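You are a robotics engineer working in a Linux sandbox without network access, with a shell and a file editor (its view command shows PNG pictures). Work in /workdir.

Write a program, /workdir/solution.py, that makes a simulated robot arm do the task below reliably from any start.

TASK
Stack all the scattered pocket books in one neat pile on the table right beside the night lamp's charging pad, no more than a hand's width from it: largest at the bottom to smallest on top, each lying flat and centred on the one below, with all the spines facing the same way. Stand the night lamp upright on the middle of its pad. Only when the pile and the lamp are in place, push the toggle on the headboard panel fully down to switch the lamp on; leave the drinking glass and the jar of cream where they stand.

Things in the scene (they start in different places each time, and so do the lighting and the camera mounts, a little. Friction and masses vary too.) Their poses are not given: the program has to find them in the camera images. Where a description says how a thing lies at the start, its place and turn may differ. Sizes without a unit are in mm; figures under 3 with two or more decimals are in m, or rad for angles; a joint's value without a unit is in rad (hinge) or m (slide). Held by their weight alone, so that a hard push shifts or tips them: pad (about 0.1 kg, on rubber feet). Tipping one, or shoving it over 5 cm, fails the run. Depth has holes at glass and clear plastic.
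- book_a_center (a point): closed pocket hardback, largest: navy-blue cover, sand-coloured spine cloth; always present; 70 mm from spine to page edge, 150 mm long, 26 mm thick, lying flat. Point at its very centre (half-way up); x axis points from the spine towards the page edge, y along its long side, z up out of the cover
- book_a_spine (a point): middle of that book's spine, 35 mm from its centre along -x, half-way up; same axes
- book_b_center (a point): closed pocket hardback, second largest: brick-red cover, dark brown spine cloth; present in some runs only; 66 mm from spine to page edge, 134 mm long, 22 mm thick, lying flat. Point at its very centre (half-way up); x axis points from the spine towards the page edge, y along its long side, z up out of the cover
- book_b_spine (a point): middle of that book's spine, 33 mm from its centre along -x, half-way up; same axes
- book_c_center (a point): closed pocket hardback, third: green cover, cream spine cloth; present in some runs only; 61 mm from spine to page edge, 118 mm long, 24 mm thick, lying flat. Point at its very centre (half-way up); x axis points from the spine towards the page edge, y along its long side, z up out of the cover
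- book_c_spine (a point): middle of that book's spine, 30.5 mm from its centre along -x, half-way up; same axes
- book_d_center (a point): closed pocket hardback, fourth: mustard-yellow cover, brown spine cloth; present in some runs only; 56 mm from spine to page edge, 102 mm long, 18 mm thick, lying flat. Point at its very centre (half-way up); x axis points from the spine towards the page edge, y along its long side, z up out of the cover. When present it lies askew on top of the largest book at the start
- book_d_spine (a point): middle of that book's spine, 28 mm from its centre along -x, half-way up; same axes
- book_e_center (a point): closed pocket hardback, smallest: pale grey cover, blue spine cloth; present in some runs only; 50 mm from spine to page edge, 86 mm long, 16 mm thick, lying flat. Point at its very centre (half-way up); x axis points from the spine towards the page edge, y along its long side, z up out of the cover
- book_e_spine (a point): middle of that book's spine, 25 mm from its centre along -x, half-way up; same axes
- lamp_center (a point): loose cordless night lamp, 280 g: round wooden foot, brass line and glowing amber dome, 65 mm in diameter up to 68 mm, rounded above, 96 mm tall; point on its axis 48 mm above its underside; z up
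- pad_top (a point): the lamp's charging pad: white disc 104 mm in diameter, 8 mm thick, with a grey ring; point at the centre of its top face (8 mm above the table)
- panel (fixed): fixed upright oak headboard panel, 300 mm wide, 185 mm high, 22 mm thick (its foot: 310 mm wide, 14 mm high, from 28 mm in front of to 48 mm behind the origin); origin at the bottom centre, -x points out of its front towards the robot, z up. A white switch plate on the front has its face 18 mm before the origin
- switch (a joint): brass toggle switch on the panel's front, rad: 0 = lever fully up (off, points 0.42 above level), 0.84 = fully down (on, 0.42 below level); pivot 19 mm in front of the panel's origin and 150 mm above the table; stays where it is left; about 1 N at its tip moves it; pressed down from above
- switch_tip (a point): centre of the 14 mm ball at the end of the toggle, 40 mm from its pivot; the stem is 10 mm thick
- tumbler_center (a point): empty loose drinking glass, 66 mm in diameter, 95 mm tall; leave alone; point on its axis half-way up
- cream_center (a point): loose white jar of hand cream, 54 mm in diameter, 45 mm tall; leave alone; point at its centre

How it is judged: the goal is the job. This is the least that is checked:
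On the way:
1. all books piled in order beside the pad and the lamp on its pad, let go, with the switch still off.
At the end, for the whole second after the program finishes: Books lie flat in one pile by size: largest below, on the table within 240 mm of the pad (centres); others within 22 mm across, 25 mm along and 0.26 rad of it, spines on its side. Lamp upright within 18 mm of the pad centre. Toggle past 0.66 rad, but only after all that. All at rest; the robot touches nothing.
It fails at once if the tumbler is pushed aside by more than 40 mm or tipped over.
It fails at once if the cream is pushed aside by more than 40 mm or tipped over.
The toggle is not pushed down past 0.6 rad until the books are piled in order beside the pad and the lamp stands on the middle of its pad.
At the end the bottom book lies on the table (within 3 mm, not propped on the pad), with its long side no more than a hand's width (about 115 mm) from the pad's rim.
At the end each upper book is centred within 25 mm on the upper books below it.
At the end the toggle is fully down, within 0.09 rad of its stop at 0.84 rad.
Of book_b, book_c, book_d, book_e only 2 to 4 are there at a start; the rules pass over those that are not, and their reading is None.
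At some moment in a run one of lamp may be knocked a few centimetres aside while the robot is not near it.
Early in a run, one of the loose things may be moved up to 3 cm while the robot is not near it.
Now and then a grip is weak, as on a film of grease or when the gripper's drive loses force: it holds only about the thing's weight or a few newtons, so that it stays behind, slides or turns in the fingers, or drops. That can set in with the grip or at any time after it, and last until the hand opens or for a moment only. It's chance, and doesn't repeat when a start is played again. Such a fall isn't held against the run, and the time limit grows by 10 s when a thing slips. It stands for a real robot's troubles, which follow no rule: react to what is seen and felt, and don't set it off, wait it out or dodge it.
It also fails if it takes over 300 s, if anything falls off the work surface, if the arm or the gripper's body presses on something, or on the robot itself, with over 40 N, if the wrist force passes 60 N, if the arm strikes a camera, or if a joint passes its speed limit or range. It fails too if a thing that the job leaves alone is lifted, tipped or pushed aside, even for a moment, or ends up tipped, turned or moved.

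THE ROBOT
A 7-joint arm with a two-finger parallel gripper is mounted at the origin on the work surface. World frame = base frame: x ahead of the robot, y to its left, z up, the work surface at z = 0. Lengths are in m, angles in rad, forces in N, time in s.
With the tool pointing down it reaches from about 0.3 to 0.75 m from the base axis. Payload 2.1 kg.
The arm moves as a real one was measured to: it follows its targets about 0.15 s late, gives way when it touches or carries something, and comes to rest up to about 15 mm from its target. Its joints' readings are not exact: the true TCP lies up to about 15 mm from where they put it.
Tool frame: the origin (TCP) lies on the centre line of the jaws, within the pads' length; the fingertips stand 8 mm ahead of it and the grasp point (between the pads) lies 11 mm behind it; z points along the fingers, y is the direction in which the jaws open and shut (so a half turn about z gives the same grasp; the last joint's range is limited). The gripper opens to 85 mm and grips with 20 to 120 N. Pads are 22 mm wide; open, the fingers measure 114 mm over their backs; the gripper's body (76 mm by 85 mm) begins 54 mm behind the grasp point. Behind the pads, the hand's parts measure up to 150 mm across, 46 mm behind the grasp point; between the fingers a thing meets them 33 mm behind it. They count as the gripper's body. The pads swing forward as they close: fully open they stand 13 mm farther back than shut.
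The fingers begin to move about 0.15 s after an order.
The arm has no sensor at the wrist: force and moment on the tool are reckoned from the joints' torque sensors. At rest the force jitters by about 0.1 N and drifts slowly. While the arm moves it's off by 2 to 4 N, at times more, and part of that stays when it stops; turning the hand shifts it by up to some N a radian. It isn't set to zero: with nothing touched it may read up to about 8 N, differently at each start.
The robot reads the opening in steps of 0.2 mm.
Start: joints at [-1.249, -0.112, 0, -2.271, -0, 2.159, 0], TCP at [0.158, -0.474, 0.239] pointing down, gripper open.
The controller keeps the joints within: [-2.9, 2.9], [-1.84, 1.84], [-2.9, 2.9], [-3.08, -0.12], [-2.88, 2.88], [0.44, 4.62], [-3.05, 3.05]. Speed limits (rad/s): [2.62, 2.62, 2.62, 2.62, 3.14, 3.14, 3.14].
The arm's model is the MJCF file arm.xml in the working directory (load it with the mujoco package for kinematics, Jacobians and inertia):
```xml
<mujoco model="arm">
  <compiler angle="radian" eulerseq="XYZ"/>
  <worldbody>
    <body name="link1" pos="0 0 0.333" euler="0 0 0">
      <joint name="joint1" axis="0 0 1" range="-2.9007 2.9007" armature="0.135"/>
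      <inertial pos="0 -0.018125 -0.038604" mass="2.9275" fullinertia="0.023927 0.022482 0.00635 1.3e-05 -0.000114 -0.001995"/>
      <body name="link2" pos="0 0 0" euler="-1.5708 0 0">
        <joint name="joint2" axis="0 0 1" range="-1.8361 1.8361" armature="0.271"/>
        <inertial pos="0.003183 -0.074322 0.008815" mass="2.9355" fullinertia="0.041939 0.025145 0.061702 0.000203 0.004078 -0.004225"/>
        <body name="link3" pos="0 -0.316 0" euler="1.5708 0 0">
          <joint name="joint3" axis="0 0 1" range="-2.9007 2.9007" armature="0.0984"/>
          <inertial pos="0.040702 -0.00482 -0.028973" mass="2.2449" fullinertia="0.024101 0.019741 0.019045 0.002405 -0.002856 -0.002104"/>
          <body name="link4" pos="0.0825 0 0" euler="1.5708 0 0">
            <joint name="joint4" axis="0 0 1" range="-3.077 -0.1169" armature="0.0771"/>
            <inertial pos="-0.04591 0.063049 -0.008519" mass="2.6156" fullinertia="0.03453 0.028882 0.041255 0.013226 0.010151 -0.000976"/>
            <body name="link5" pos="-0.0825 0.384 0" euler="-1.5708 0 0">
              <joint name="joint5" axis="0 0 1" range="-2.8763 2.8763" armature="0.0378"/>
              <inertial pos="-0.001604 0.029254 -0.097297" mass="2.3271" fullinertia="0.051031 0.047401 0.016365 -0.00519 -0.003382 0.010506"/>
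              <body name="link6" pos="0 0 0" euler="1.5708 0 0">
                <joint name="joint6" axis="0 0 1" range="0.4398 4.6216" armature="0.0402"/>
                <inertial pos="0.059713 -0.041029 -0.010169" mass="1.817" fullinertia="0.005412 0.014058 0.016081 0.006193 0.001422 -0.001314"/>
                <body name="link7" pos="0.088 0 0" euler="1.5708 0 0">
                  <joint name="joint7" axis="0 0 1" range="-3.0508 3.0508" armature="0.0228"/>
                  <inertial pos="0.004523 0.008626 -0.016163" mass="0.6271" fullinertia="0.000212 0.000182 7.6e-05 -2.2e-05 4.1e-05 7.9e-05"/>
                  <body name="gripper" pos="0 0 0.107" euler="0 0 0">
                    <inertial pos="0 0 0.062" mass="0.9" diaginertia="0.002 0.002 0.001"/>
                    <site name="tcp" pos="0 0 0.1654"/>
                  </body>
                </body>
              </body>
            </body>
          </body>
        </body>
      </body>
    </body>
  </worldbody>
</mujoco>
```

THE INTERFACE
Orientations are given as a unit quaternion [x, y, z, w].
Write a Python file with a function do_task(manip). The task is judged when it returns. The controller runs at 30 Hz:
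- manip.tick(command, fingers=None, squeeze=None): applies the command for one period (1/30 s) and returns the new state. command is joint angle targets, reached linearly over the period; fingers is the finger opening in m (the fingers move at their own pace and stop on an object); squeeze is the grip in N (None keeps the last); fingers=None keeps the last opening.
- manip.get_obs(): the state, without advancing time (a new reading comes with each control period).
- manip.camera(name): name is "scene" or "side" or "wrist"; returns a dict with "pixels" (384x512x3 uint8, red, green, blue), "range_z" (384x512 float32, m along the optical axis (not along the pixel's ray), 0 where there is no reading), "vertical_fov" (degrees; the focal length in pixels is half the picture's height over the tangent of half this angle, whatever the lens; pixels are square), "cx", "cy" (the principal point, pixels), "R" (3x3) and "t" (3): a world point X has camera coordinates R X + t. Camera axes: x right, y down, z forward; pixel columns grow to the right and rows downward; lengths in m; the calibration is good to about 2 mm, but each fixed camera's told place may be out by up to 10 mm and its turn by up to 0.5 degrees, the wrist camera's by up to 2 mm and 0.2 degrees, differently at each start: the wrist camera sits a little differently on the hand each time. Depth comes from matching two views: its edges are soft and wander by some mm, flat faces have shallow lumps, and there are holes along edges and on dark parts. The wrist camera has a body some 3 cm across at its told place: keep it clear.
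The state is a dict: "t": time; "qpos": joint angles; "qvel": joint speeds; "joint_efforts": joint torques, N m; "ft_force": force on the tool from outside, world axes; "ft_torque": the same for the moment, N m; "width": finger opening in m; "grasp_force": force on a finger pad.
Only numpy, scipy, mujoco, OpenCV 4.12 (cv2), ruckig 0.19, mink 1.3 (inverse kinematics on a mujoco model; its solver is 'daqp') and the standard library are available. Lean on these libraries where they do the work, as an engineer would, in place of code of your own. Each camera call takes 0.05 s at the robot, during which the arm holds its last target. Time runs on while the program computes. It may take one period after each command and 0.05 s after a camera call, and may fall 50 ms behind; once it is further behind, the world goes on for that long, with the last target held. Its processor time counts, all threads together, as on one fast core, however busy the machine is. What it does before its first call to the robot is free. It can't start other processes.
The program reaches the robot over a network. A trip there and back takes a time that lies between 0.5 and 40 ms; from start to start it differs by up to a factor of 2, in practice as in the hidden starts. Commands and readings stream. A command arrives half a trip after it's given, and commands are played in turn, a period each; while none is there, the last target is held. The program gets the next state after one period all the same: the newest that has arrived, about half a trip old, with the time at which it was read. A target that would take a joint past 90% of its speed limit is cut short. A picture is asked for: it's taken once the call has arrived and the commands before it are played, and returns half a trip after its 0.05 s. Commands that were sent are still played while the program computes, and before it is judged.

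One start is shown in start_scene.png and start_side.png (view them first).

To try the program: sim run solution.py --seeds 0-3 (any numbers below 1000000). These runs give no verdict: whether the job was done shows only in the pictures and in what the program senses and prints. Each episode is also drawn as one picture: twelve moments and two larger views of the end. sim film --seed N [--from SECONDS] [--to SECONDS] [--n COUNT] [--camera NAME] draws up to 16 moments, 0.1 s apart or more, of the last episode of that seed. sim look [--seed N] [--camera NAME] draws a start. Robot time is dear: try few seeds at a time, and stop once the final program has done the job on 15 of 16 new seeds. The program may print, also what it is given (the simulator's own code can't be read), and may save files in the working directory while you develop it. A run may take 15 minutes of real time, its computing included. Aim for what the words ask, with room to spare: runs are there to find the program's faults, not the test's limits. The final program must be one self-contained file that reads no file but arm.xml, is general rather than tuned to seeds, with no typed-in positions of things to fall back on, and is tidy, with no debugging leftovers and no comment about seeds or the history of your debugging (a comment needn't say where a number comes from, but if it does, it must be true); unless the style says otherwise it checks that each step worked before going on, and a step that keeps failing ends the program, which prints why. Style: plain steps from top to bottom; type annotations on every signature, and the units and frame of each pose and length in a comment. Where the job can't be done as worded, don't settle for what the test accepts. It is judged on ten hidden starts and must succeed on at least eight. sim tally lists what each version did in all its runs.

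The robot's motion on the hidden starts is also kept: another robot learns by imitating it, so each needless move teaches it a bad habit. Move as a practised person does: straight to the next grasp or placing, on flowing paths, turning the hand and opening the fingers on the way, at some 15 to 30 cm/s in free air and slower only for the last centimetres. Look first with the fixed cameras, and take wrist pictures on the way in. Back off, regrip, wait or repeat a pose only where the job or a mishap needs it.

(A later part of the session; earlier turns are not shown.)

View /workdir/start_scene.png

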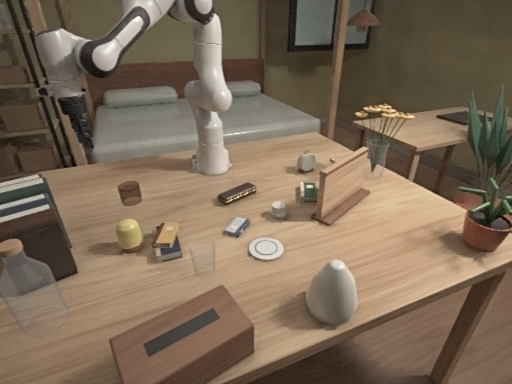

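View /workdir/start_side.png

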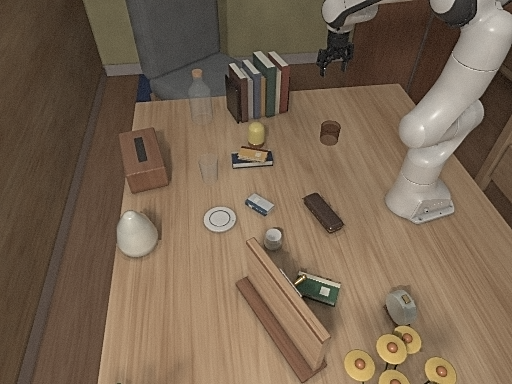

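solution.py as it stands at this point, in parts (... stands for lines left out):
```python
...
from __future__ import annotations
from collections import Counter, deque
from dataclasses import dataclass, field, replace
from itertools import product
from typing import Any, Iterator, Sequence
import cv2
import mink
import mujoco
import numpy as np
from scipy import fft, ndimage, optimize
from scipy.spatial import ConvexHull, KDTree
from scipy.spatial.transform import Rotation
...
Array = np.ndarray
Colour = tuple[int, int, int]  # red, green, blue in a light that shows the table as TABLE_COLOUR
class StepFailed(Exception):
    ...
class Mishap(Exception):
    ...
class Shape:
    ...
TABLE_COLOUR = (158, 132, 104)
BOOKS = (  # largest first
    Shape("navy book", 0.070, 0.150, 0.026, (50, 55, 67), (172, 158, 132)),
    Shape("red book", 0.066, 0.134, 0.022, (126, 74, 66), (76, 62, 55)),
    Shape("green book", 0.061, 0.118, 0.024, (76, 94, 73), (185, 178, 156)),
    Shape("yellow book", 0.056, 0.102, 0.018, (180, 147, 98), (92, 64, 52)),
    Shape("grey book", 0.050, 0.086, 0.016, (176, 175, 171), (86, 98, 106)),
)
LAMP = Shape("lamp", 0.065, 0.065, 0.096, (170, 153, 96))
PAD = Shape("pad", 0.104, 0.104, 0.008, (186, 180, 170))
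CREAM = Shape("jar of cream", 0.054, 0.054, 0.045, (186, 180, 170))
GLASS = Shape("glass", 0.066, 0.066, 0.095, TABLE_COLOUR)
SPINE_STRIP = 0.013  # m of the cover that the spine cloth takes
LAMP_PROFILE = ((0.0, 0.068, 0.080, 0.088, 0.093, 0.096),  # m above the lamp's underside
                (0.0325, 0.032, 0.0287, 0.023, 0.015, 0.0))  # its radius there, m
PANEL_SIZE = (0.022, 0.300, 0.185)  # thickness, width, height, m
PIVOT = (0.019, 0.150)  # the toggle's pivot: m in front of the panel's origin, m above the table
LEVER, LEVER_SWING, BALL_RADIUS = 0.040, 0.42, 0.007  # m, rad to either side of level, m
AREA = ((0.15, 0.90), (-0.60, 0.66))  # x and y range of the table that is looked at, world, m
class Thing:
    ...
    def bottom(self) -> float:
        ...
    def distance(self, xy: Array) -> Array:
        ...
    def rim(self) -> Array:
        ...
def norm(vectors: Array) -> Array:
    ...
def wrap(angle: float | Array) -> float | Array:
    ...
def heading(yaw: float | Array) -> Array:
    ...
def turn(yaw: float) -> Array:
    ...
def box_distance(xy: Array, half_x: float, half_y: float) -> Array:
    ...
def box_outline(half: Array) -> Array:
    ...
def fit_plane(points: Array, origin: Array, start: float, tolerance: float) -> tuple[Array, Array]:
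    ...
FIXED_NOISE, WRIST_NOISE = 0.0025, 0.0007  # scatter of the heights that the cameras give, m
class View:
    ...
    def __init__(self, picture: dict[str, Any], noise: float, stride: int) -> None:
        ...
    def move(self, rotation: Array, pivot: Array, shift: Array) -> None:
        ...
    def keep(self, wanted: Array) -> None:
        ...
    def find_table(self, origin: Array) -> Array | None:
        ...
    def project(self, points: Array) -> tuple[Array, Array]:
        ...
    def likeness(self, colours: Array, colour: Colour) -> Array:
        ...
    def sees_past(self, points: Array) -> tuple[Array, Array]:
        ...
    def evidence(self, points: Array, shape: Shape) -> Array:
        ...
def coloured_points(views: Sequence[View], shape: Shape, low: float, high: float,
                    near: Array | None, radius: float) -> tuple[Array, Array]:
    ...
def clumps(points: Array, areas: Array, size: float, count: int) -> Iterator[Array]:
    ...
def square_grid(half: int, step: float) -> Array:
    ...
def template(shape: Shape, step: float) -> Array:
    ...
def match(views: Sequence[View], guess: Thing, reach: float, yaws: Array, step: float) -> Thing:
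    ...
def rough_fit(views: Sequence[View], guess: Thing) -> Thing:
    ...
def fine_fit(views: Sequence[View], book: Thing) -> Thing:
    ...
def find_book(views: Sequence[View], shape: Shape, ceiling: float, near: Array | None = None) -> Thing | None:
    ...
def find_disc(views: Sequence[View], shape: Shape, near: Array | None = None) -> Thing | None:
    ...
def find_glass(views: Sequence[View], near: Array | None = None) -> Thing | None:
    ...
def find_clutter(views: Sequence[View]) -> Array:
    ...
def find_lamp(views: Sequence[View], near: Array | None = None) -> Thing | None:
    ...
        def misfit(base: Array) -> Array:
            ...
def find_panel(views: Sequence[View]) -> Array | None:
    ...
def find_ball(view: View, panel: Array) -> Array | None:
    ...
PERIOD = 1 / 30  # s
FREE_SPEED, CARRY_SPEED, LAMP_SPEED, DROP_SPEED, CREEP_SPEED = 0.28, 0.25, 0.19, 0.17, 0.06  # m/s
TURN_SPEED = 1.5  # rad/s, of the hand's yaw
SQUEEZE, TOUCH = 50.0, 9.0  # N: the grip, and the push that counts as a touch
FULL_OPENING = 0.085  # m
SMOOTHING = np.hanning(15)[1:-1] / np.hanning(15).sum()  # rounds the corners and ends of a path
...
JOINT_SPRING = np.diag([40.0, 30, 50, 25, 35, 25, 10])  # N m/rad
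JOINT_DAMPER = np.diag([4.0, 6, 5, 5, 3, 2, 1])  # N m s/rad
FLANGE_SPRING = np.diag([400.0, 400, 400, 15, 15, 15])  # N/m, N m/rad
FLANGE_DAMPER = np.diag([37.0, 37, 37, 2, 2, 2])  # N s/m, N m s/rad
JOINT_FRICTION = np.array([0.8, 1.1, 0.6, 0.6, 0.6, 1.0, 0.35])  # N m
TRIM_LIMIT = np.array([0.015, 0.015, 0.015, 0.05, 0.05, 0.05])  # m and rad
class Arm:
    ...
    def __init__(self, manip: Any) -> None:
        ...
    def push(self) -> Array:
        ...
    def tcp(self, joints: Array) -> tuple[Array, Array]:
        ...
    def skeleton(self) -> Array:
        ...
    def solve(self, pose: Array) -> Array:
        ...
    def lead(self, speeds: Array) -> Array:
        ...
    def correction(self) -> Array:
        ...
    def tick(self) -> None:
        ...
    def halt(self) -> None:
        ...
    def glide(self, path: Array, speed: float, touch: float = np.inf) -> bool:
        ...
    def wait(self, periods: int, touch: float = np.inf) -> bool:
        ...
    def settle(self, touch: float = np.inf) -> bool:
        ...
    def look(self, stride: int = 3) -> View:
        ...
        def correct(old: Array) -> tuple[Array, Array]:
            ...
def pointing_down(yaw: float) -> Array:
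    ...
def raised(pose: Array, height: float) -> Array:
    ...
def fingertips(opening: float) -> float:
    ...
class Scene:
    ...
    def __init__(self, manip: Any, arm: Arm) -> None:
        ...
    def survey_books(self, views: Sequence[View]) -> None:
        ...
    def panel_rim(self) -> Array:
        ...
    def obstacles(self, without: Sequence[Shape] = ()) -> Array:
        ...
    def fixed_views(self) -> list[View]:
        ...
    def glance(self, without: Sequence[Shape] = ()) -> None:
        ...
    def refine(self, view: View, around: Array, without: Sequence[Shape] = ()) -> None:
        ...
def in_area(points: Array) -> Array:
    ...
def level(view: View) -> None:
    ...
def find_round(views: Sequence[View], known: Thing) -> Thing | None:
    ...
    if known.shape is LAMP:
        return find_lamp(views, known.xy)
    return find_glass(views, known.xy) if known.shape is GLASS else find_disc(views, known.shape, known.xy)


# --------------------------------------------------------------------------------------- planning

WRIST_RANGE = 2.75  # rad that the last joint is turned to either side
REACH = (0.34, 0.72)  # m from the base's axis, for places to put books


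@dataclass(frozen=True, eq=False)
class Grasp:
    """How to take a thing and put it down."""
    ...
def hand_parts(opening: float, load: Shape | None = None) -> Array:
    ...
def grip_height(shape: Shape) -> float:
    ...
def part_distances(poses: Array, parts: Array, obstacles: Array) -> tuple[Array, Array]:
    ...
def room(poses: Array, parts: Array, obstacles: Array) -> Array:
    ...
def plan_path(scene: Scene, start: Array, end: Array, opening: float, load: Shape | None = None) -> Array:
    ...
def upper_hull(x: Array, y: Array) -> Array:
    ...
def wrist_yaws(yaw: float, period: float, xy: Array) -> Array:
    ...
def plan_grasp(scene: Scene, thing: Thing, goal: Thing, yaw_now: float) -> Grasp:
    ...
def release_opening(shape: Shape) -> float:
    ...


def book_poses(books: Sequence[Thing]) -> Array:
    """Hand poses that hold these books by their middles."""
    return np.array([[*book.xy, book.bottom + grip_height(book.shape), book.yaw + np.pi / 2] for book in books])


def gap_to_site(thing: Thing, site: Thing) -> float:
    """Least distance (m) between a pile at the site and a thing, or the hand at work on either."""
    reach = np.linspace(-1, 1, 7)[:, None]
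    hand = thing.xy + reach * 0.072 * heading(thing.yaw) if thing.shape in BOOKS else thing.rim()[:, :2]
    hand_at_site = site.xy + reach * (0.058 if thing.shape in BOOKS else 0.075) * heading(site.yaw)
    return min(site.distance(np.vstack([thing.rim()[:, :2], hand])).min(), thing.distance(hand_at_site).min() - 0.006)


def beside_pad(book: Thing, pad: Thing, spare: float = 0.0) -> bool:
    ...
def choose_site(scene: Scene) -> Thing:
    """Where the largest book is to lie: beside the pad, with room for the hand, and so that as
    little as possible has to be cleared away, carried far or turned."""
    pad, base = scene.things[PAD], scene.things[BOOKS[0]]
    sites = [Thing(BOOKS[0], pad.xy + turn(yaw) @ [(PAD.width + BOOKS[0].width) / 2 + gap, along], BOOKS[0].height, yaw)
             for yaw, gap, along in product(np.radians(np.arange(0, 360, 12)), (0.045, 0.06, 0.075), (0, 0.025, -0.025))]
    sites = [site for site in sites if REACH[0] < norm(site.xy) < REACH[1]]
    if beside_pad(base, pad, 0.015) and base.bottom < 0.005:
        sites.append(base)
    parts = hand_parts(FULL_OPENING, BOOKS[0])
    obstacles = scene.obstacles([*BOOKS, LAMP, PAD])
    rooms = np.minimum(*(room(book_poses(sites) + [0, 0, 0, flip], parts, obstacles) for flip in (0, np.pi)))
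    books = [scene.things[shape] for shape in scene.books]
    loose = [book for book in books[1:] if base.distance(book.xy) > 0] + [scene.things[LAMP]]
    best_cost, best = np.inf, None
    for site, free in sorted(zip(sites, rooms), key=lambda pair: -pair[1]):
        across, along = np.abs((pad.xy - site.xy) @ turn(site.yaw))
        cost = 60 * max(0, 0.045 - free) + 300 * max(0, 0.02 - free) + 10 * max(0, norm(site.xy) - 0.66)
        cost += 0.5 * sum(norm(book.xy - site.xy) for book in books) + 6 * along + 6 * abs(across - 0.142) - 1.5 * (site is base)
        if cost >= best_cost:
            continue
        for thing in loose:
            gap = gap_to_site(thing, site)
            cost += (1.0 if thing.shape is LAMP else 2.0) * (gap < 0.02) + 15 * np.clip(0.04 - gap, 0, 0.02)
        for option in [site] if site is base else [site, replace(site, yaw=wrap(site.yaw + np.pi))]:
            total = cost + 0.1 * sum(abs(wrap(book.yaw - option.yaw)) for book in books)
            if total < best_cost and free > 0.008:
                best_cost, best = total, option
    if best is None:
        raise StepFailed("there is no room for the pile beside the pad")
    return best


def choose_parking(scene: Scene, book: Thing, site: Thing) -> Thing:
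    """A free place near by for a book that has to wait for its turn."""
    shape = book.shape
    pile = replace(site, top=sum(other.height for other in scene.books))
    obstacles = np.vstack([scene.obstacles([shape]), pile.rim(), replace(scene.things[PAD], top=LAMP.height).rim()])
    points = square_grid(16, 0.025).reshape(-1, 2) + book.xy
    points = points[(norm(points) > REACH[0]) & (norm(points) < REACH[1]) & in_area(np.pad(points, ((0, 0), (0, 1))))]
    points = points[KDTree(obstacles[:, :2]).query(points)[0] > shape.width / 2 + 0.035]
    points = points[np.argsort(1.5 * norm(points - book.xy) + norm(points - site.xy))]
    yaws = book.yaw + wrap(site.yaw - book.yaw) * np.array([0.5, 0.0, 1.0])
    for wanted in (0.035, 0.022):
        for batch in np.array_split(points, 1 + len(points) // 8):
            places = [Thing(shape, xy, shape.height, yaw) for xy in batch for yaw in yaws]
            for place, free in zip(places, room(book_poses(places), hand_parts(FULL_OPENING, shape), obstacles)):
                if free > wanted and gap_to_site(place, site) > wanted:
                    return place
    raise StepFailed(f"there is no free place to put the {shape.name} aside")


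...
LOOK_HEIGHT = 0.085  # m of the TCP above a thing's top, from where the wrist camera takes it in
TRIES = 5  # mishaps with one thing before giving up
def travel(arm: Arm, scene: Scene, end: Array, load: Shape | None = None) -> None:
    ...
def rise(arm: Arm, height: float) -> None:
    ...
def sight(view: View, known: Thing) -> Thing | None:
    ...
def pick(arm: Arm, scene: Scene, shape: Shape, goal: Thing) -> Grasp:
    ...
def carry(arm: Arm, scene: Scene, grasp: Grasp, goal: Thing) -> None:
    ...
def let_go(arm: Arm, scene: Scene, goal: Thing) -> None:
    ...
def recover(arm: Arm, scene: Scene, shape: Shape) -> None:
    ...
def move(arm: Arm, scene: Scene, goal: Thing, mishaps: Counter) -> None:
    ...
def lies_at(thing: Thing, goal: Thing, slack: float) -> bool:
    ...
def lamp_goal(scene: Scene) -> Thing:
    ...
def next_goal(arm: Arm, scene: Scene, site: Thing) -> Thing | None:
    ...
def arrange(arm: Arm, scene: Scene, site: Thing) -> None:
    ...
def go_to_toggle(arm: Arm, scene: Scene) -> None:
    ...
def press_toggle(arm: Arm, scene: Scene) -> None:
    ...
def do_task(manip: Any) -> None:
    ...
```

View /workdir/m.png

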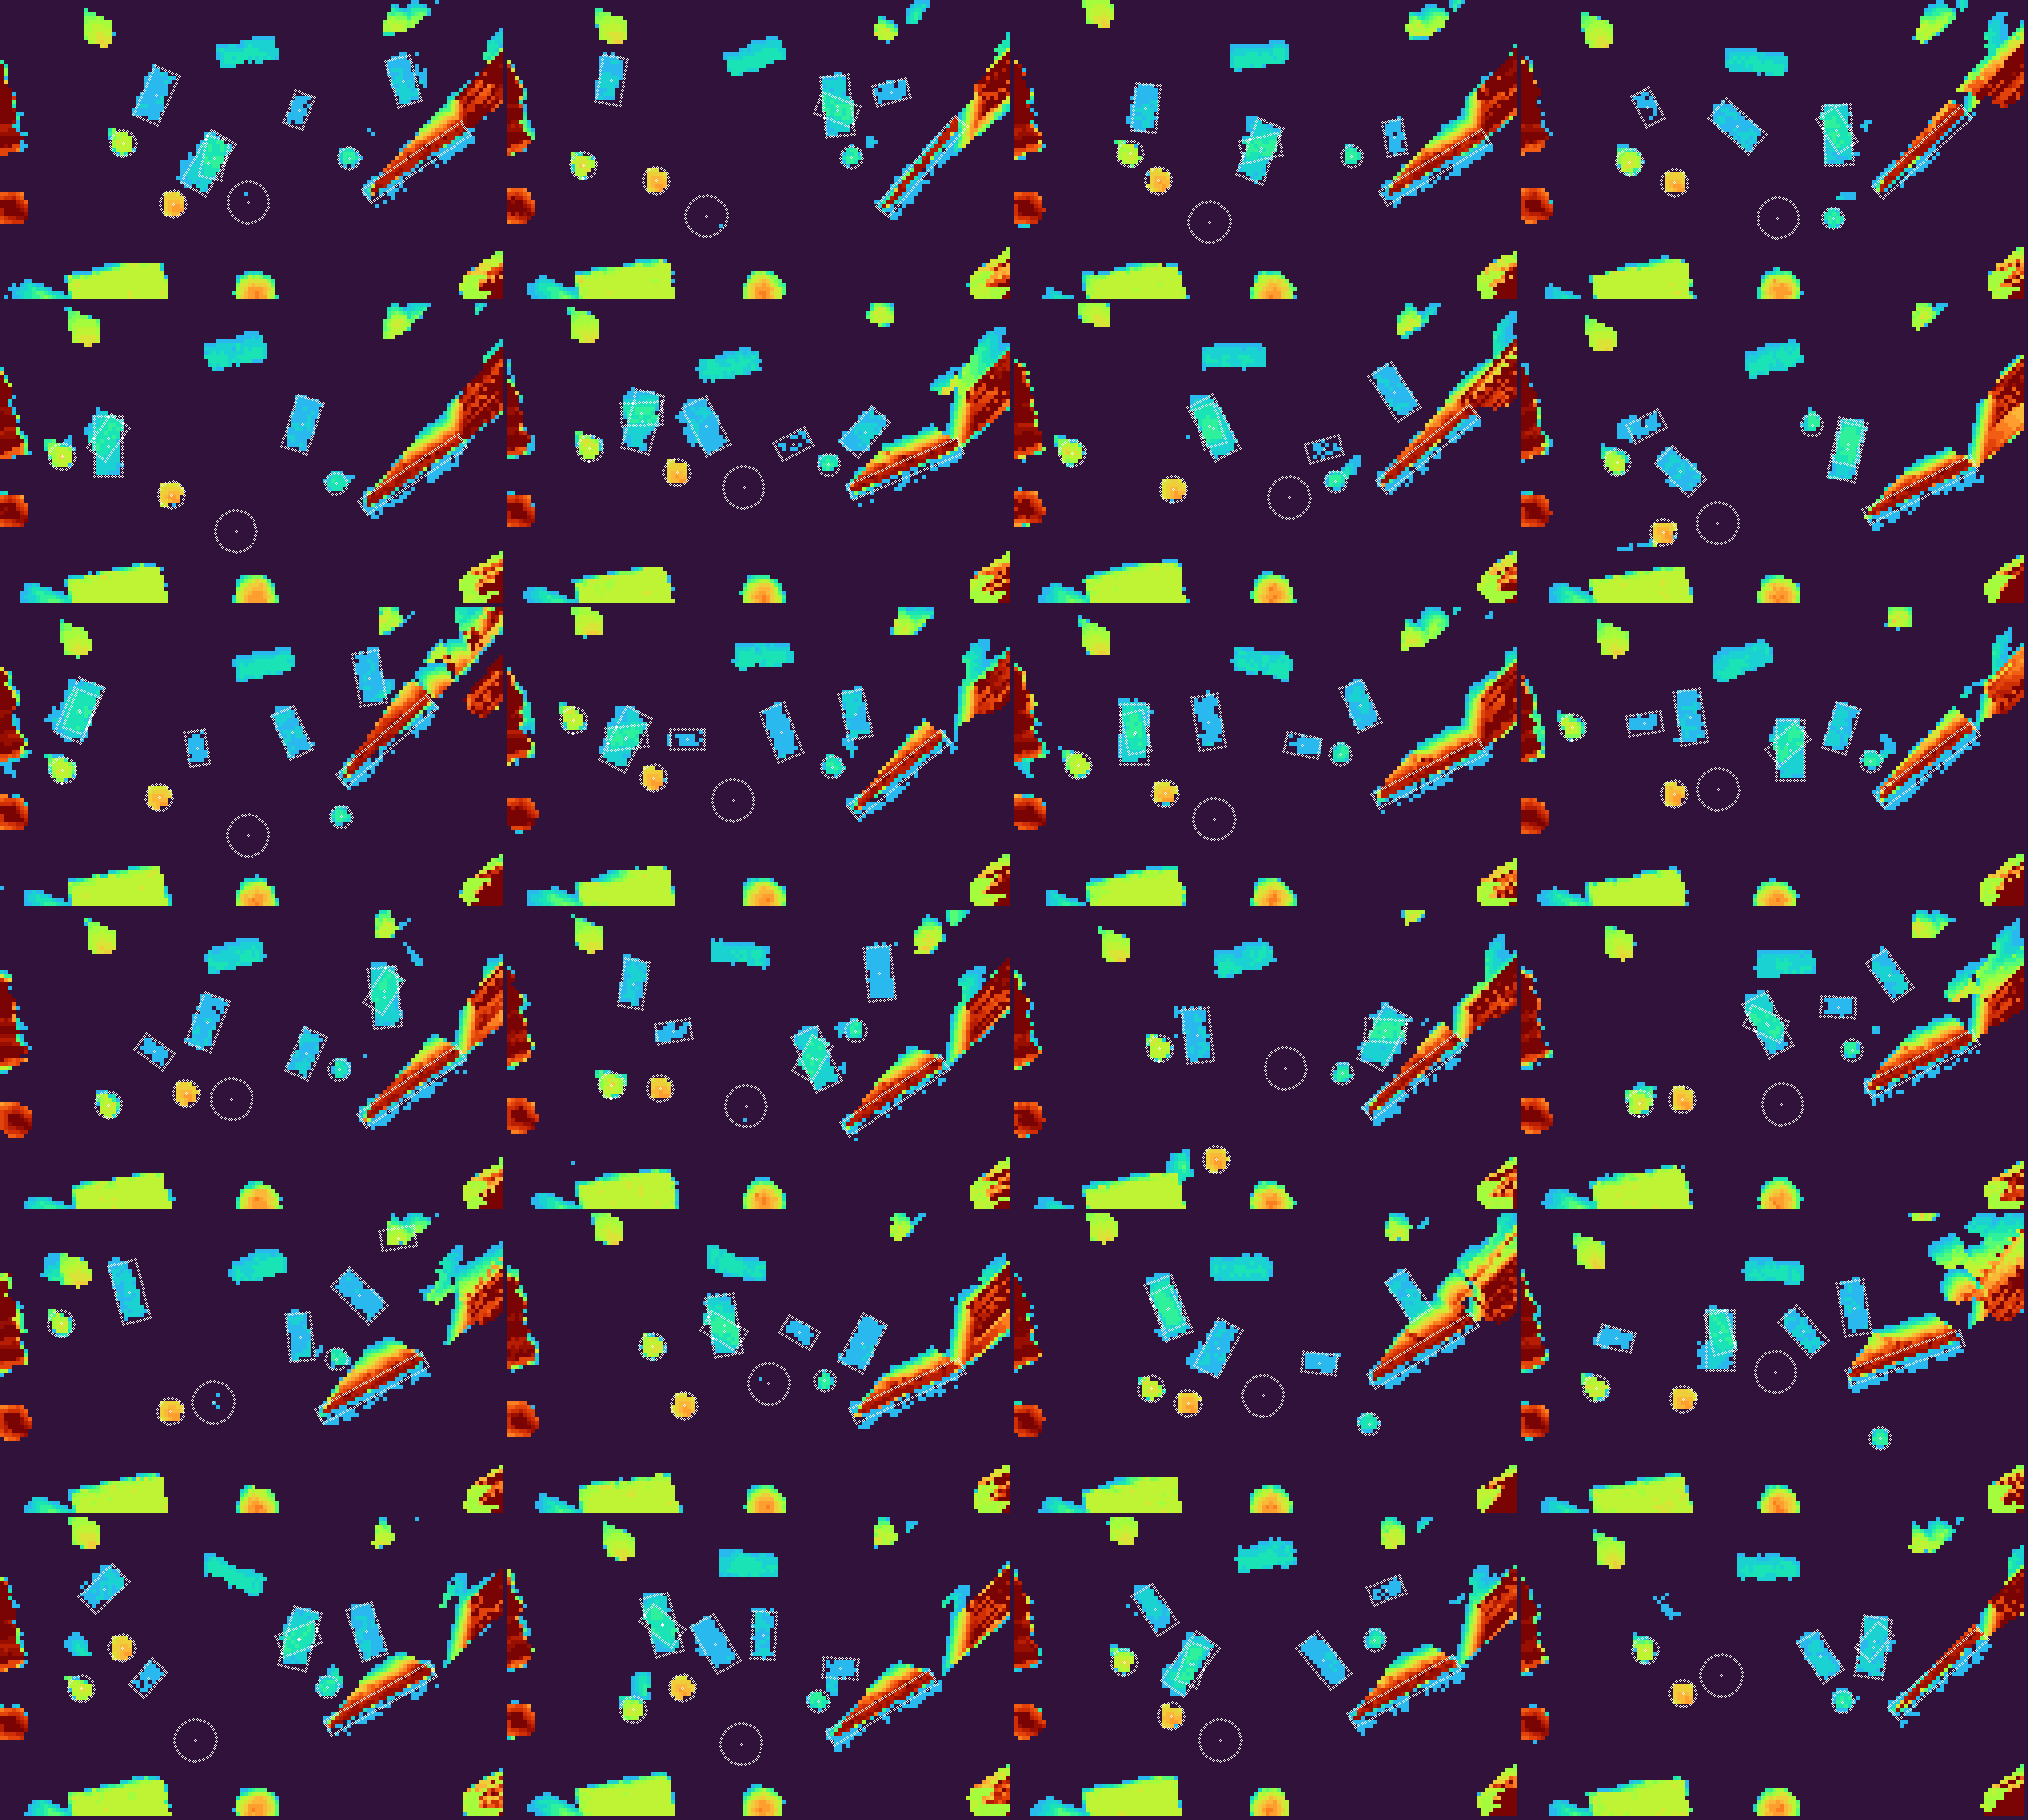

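```bash
cd /workdir; export OPENBLAS_NUM_THREADS=1; python - <<'E'
p='parts/4_world.py'; s=open(p).read()
s=s.replace("WRIST_RANGE = 2.75","WRIST_RANGE = 2.93")
s=s.replace('''def gap_to_site(''','''def within_reach(place: Thing) -> bool:
    """Whether a book can be put there with the hand either way round. The last joint cannot make
    the half turn if the book points at the base."""
    off_radial = abs(wrap(2 * (place.yaw + np.pi / 2 - np.arctan2(place.xy[1], place.xy[0])))) / 2
    return REACH[0] < norm(place.xy) < REACH[1] and off_radial > np.pi - WRIST_RANGE + 0.08


def gap_to_site(''')
s=s.replace('''    sites = [site for site in sites if REACH[0] < norm(site.xy) < REACH[1]]
    if beside_pad(base, pad, 0.015) and base.bottom < 0.005:
        sites.append(base)
''','''    if beside_pad(base, pad, 0.015) and base.bottom < 0.005:
        sites.append(base)
    sites = [site for site in sites if within_reach(site)]
''')
s=s.replace("if free > wanted and gap_to_site","if free > wanted and within_reach(place) and gap_to_site")
s=s.replace("np.array([0.5, 0.0, 1.0])","np.array([0.5, 0.0, 1.0, 0.5]) + [0, 0, 0, 0.6]")
open(p,'w').write(s)
E
cat parts/*.py > solution.py; python tp.py 0 36
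```

```text
0 0.31 0.58 0.62 0.60 0.56 | 1.36 0.20 0.12 0.013 ['yel r55 o0 z69', 'red r59 o0 z73', 'gre r33 o0 z97', 'yel r53 o0 z115', 'gre r60 o0 z134', 'lam r37 o0 z179']
1 0.33  --  0.64 0.60 0.67 | 1.57 0.10 0.14 0.014 ['yel r49 o0 z69', 'nav r38 o0 z64', 'gre r50 o0 z83', 'yel r44 o0 z93', 'gre r44 o0 z113', 'lam r35 o0 z157']
2 0.36  --  0.55 0.56 0.58 | 1.44 0.08 0.13 0.034 ['yel r51 o0 z68', 'nav r17 o0 z49', 'gre r47 o0 z82', 'yel r60 o0 z93', 'gre r-1 o5 z113', 'lam r38 o0 z168']
3 0.33 0.58  --  0.62 0.51 | 1.21 0.10 0.10 0.024 ['yel r21 o0 z69', 'nav r27 o36 z56', 'red r60 o0 z72', 'yel r60 o0 z93', 'gre r54 o0 z111', 'lam r60 o0 z168']
4 0.26 0.64  --  0.54  --  | 1.25 0.07 0.12 0.013 ['yel r37 o0 z67', 'lam r43 o0 z99', 'nav r15 o2 z66', 'red r39 o0 z73', 'yel r38 o0 z91']
5 0.34 0.58 0.65 0.51 0.66 | 1.34 0.14 0.13 0.087 ['yel r29 o0 z131', 'nav r23 o0 z79', 'red r38 o0 z80', 'gre r4 o39 z95', 'yel r43 o0 z115', 'gre r16 o0 z134', 'lam r32 o0 z83']
6 0.24 0.46  --  0.57 0.47 | 1.31 0.12 0.12 0.055 ['yel r45 o0 z70', 'nav r38 o0 z50', 'red r39 o0 z80', 'yel r60 o0 z92', 'gre r4 o29 z110', 'lam r26 o0 z155']
7 0.34  --  0.66 0.65 0.56 | 1.07 0.13 0.12 0.018 ['yel r18 o0 z75', 'nav r25 o18 z79', 'gre r56 o0 z75', 'yel r36 o0 z93', 'gre r37 o0 z113', 'lam r42 o0 z83']
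8 0.22 0.47 0.66 0.49 0.56 | 1.18 0.12 0.14 0.016 ['yel r46 o0 z67', 'nav r19 o0 z66', 'red r35 o0 z80', 'gre r53 o0 z91', 'yel r60 o0 z115', 'gre r46 o0 z134', 'lam r32 o0 z179']
9 0.31 0.54 0.64 0.54 0.53 | 1.24 0.16 0.07 0.009 ['yel r21 o0 z71', 'nav r15 o2 z129', 'red r60 o0 z73', 'gre r47 o0 z97', 'yel r60 o0 z115', 'gre r43 o0 z134', 'lam r32 o0 z83']
10 0.21 0.50 0.61 0.55 0.44 | 1.22 0.11 0.09 0.011 ['yel r44 o0 z72', 'nav r38 o0 z66', 'red r60 o0 z74', 'gre r51 o0 z97', 'yel r60 o0 z115', 'gre r48 o0 z134', 'lam r32 o0 z83']
11 0.32 0.55 0.70 0.62 0.52 | 1.35 0.23 0.12 0.016 ['yel r14 o12 z76', 'nav r22 o0 z53', 'red r18 o4 z80', 'gre r21 o0 z94', 'yel r42 o0 z115', 'gre r60 o0 z134', 'lam r-10 o0 z126']
12 0.33 0.60 0.74 0.58 0.60 | 1.33 0.20 0.13 0.066 ['yel r42 o0 z68', 'nav r19 o0 z66', 'red r60 o0 z79', 'gre r7 o39 z91', 'yel r60 o0 z115', 'gre r52 o0 z134', 'lam r43 o0 z83']
13 0.35 0.52 0.69 0.66 0.58 | 1.20 0.20 0.13 0.019 ['yel r43 o0 z70', 'nav r16 o1 z55', 'red r20 o0 z80', 'gre r54 o0 z97', 'yel r42 o0 z115', 'gre r44 o0 z134', 'lam r47 o0 z168']
14 0.27 0.63  --  0.55  --  | 1.04 0.10 0.10 0.048 ['yel r15 o34 z71', 'nav r6 o50 z127', 'lam r60 o0 z95', 'red r40 o0 z77', 'yel r43 o0 z91']
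15 0.34  --  0.64 0.61 0.61 | 1.24 0.08 0.10 0.011 ['yel r55 o0 z67', 'nav r18 o0 z52', 'gre r23 o0 z82', 'yel r60 o0 z93', 'gre r15 o0 z112', 'lam r52 o0 z168']
16 0.52 0.55 0.69  --   --  | 1.24 0.13 0.12 0.014 ['nav r36 o0 z59', 'red r60 o0 z80', 'gre r25 o0 z93', 'lam r27 o0 z145']
17 0.28 0.63  --  0.59 0.57 | 1.23 0.13 0.11 0.014 ['yel r38 o0 z73', 'nav r38 o0 z45', 'red r17 o0 z80', 'yel r37 o0 z91', 'gre r48 o0 z110', 'lam r59 o0 z155']
18 0.25 0.64 0.47 0.58 0.54 | 1.20 0.24 0.11 0.030 ['yel r43 o0 z80', 'nav r24 o0 z81', 'red r52 o0 z79', 'gre r26 o14 z97', 'yel r42 o0 z115', 'gre r60 o0 z134', 'lam r32 o0 z107']
19 0.36 0.56 0.67 0.58 0.56 | 1.31 0.12 0.10 0.015 ['yel r41 o0 z69', 'nav r38 o0 z42', 'red r25 o0 z81', 'gre r19 o5 z91', 'yel r60 o0 z115', 'gre r28 o0 z134', 'lam r47 o0 z83']
20 0.31 0.63 0.65 0.57 0.67 | 1.30 0.19 0.11 0.072 ['yel r46 o0 z70', 'nav r38 o0 z60', 'red r46 o0 z80', 'gre r43 o0 z97', 'yel r45 o0 z115', 'gre r11 o29 z134', 'lam r38 o0 z83']
21 0.31 0.49 0.71 0.57 0.61 | 1.14 0.08 0.14 0.043 ['yel r49 o0 z67', 'nav r14 o2 z65', 'red r31 o0 z70', 'gre r60 o0 z91', 'yel r60 o0 z115', 'gre r6 o0 z134', 'lam r32 o0 z83']
22 0.22 0.47 0.59 0.59 0.48 | 1.59 0.08 0.08 0.016 ['yel r60 o0 z71', 'nav r38 o0 z50', 'red r35 o0 z75', 'gre r51 o0 z94', 'yel r60 o0 z115', 'gre r27 o0 z134', 'lam r47 o0 z179']
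23 0.55  --  0.66  --  0.49 | 1.09 0.15 0.10 0.008 ['nav r38 o0 z65', 'gre r60 o0 z73', 'gre r34 o0 z95', 'lam r32 o0 z85']
24 0.61 0.55  --   --  0.54 | 1.04 0.11 0.09 0.013 ['nav r16 o36 z47', 'red r60 o0 z73', 'gre r41 o0 z95', 'lam r31 o0 z83']
25 0.27 0.52 0.64 0.62 0.49 | 1.21 0.13 0.12 0.015 ['yel r38 o0 z71', 'nav r24 o0 z51', 'red r60 o0 z74', 'gre r60 o0 z97', 'yel r37 o0 z115', 'gre r15 o5 z134', 'lam r47 o0 z83']
26 0.25 0.53 0.61 0.55 0.54 | 1.80 0.10 0.12 0.029 ['yel r60 o0 z68', 'red r15 o4 z61', 'gre r57 o0 z51', 'nav r15 o2 z66', 'red r60 o0 z80', 'gre r50 o0 z92', 'yel r60 o0 z115', 'gre r58 o0 z134', 'lam r44 o0 z179']
27 0.36 0.67 0.70 0.49  --  | 1.14 0.07 0.08 0.009 ['yel r60 o0 z69', 'nav r38 o0 z66', 'red r60 o0 z80', 'gre r46 o0 z91', 'yel r60 o0 z115', 'lam r52 o0 z163']
28 0.27 0.63 0.65 0.59 0.58 | 1.17 0.14 0.12 0.025 ['yel r52 o0 z68', 'gre r31 o0 z63', 'red r42 o0 z46', 'nav r26 o0 z66', 'red r42 o0 z70', 'gre r47 o0 z95', 'yel r60 o0 z115', 'gre r51 o0 z134', 'lam r47 o0 z168']
29 0.30 0.59 0.69 0.67 0.53 | 1.26 0.09 0.11 0.053 ['yel r56 o0 z70', 'nav r37 o0 z52', 'red r52 o0 z80', 'gre r17 o39 z92', 'yel r60 o0 z115', 'gre r56 o0 z134', 'lam r47 o0 z179']
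30 0.32 0.52  --  0.62  --  | 1.95 0.06 0.09 0.014 ['yel r35 o0 z74', 'nav r29 o18 z47', 'red r60 o0 z76', 'yel r60 o0 z91', 'lam r28 o0 z139']
31 0.25 0.59 0.59 0.54 0.47 | 1.17 0.17 0.14 0.014 ['yel r15 o12 z72', 'nav r19 o0 z79', 'red r50 o0 z71', 'gre r43 o0 z92', 'yel r60 o0 z115', 'gre r21 o0 z134', 'lam r31 o0 z106']
32 0.29 0.65  --  0.62 0.53 | 1.67 0.08 0.12 0.014 ['yel r60 o0 z72', 'nav r38 o0 z48', 'red r54 o0 z81', 'yel r60 o0 z91', 'lam r36 o0 z139', 'gre r54 o0 z110']
33 0.24 0.61 0.57 0.65 0.58 | 1.28 0.18 0.13 0.013 ['yel r60 o0 z76', 'nav r38 o0 z50', 'red r60 o0 z80', 'gre r60 o0 z95', 'yel r56 o0 z115', 'gre r46 o0 z134', 'lam r47 o0 z114']
34 0.46 0.52  --   --  0.42 | 1.70 0.13 0.14 0.070 ['nav r38 o0 z47', 'red r13 o44 z80', 'gre r36 o0 z95', 'lam r31 o0 z137']
35 0.41 0.60 0.71 0.53 0.60 | 1.31 0.14 0.14 0.018 ['yel r60 o0 z69', 'nav r38 o0 z44', 'red r58 o0 z72', 'gre r15 o5 z97', 'yel r60 o0 z115', 'gre r60 o0 z134', 'lam r40 o0 z203']
```

View /workdir/m.png

```bash
cd /workdir; export OPENBLAS_NUM_THREADS=1; python - <<'E'
import pickle,cProfile,pstats
from solution import *
class M:
    def __init__(s,d): s.d=d
    def get_obs(s): return s.d['obs']
    def camera(s,n): return s.d[n]
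m=M(pickle.load(open('data/s0.pkl','rb'))); arm=Arm(m)
cProfile.run('sc=Scene(m,arm)','/tmp/p'); pstats.Stats('/tmp/p').sort_stats('cumtime').print_stats(18)
cProfile.run('sc.glance()','/tmp/p'); pstats.Stats('/tmp/p').sort_stats('cumtime').print_stats(14)
E
```

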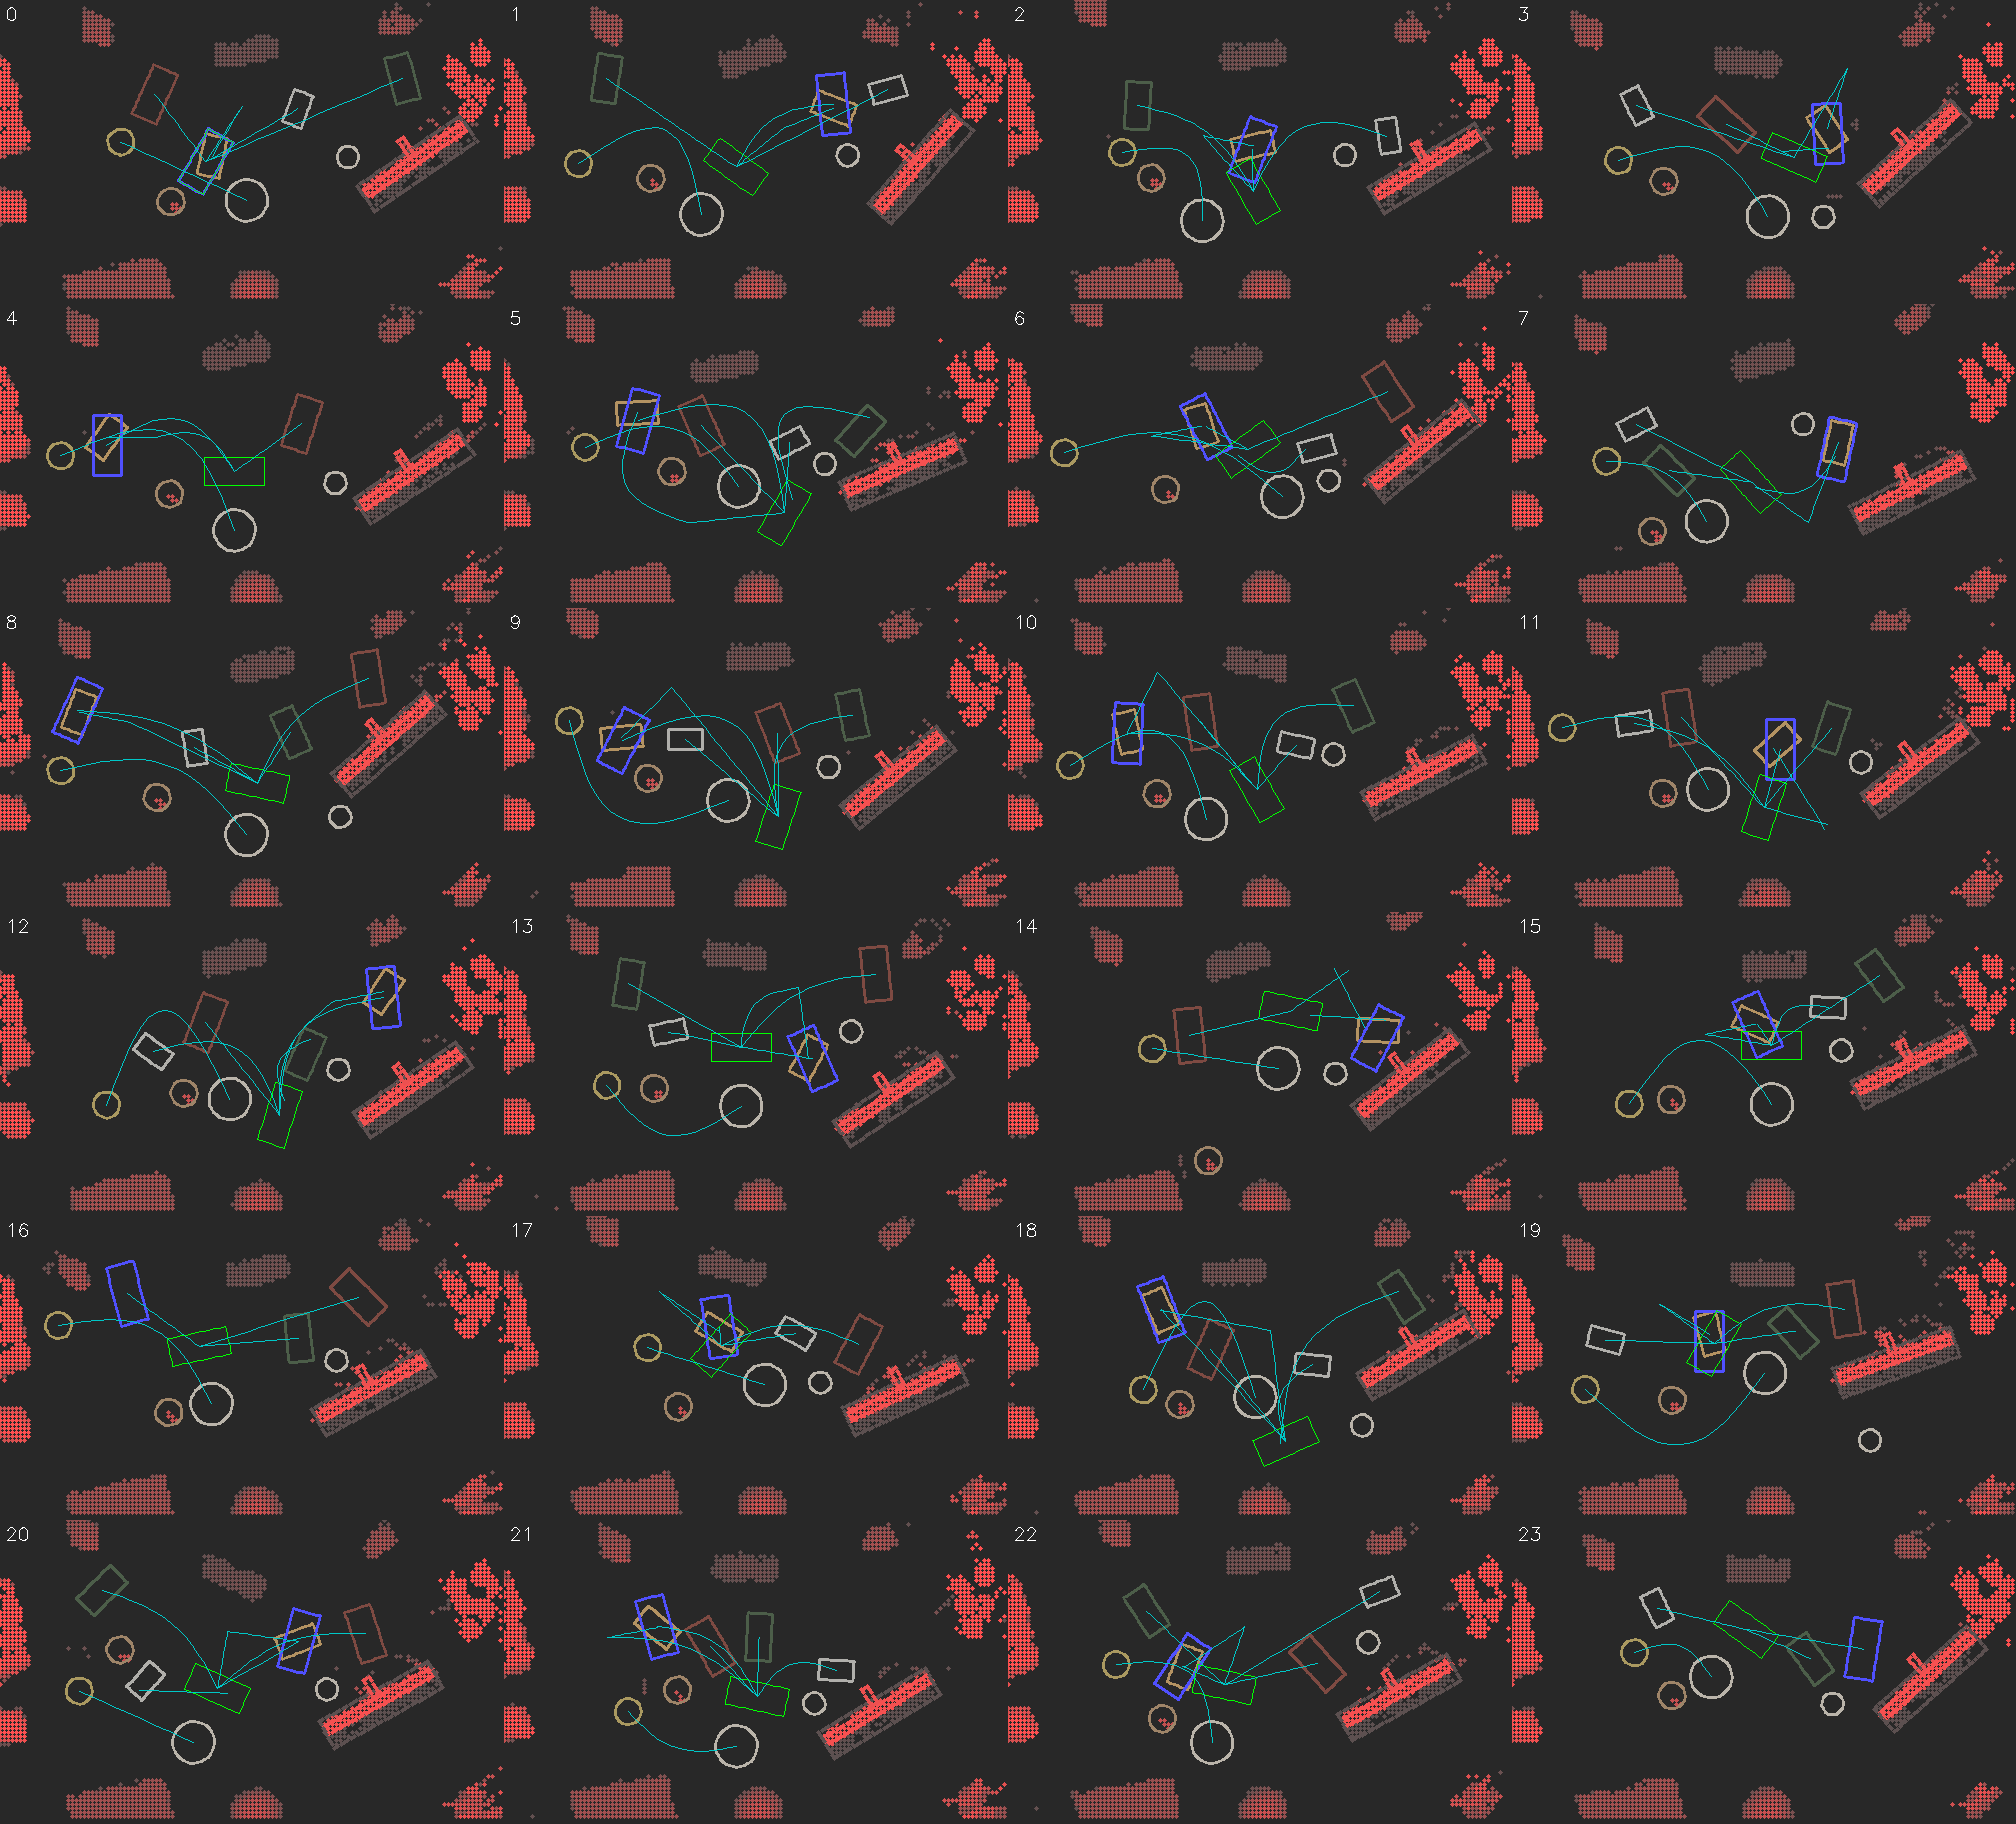

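```text
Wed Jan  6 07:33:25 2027    /tmp/p

         52320 function calls (52244 primitive calls) in 4.148 seconds

   Ordered by: cumulative time
   List reduced from 436 to 18 due to restriction <18>

   ncalls  tottime  percall  cumtime  percall filename:lineno(function)
        1    0.000    0.000    4.147    4.147 {built-in method builtins.exec}
        1    0.000    0.000    4.147    4.147 <string>:1(<module>)
        1    0.003    0.003    4.147    4.147 /workdir/solution.py:658(__init__)
        2    1.621    0.810    2.743    1.372 /workdir/solution.py:158(__init__)
        1    0.003    0.003    0.480    0.480 /workdir/solution.py:686(survey_books)
        1    0.006    0.006    0.418    0.418 /workdir/solution.py:347(find_glass)
       25    0.030    0.001    0.350    0.014 /workdir/solution.py:279(match)
        8    0.342    0.043    0.342    0.043 {filter2D}
        4    0.000    0.000    0.198    0.050 /workdir/solution.py:337(find_disc)
        4    0.001    0.000    0.178    0.045 /workdir/solution.py:314(find_book)
       66    0.174    0.003    0.174    0.003 /workdir/solution.py:181(keep)
       98    0.123    0.001    0.127    0.001 /workdir/solution.py:197(project)
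       94    0.064    0.001    0.125    0.001 /workdir/solution.py:86(distance)
       56    0.006    0.000    0.119    0.002 /workdir/solution.py:209(sees_past)
        5    0.000    0.000    0.115    0.023 /workdir/solution.py:301(rough_fit)


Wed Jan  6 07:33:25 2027    /tmp/p

         7736 function calls (7725 primitive calls) in 0.137 seconds

   Ordered by: cumulative time
   List reduced from 345 to 14 due to restriction <14>

   ncalls  tottime  percall  cumtime  percall filename:lineno(function)
        1    0.000    0.000    0.137    0.137 {built-in method builtins.exec}
        1    0.000    0.000    0.137    0.137 <string>:1(<module>)
        1    0.000    0.000    0.137    0.137 /workdir/solution.py:723(glance)
        4    0.000    0.000    0.106    0.027 /workdir/solution.py:758(find_round)
        1    0.001    0.001    0.061    0.061 /workdir/solution.py:347(find_glass)
        8    0.056    0.007    0.056    0.007 {filter2D}
        1    0.000    0.000    0.034    0.034 /workdir/solution.py:387(find_lamp)
        1    0.001    0.001    0.030    0.030 /workdir/solution.py:713(fixed_views)
        2    0.014    0.007    0.019    0.010 /workdir/solution.py:158(__init__)
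```

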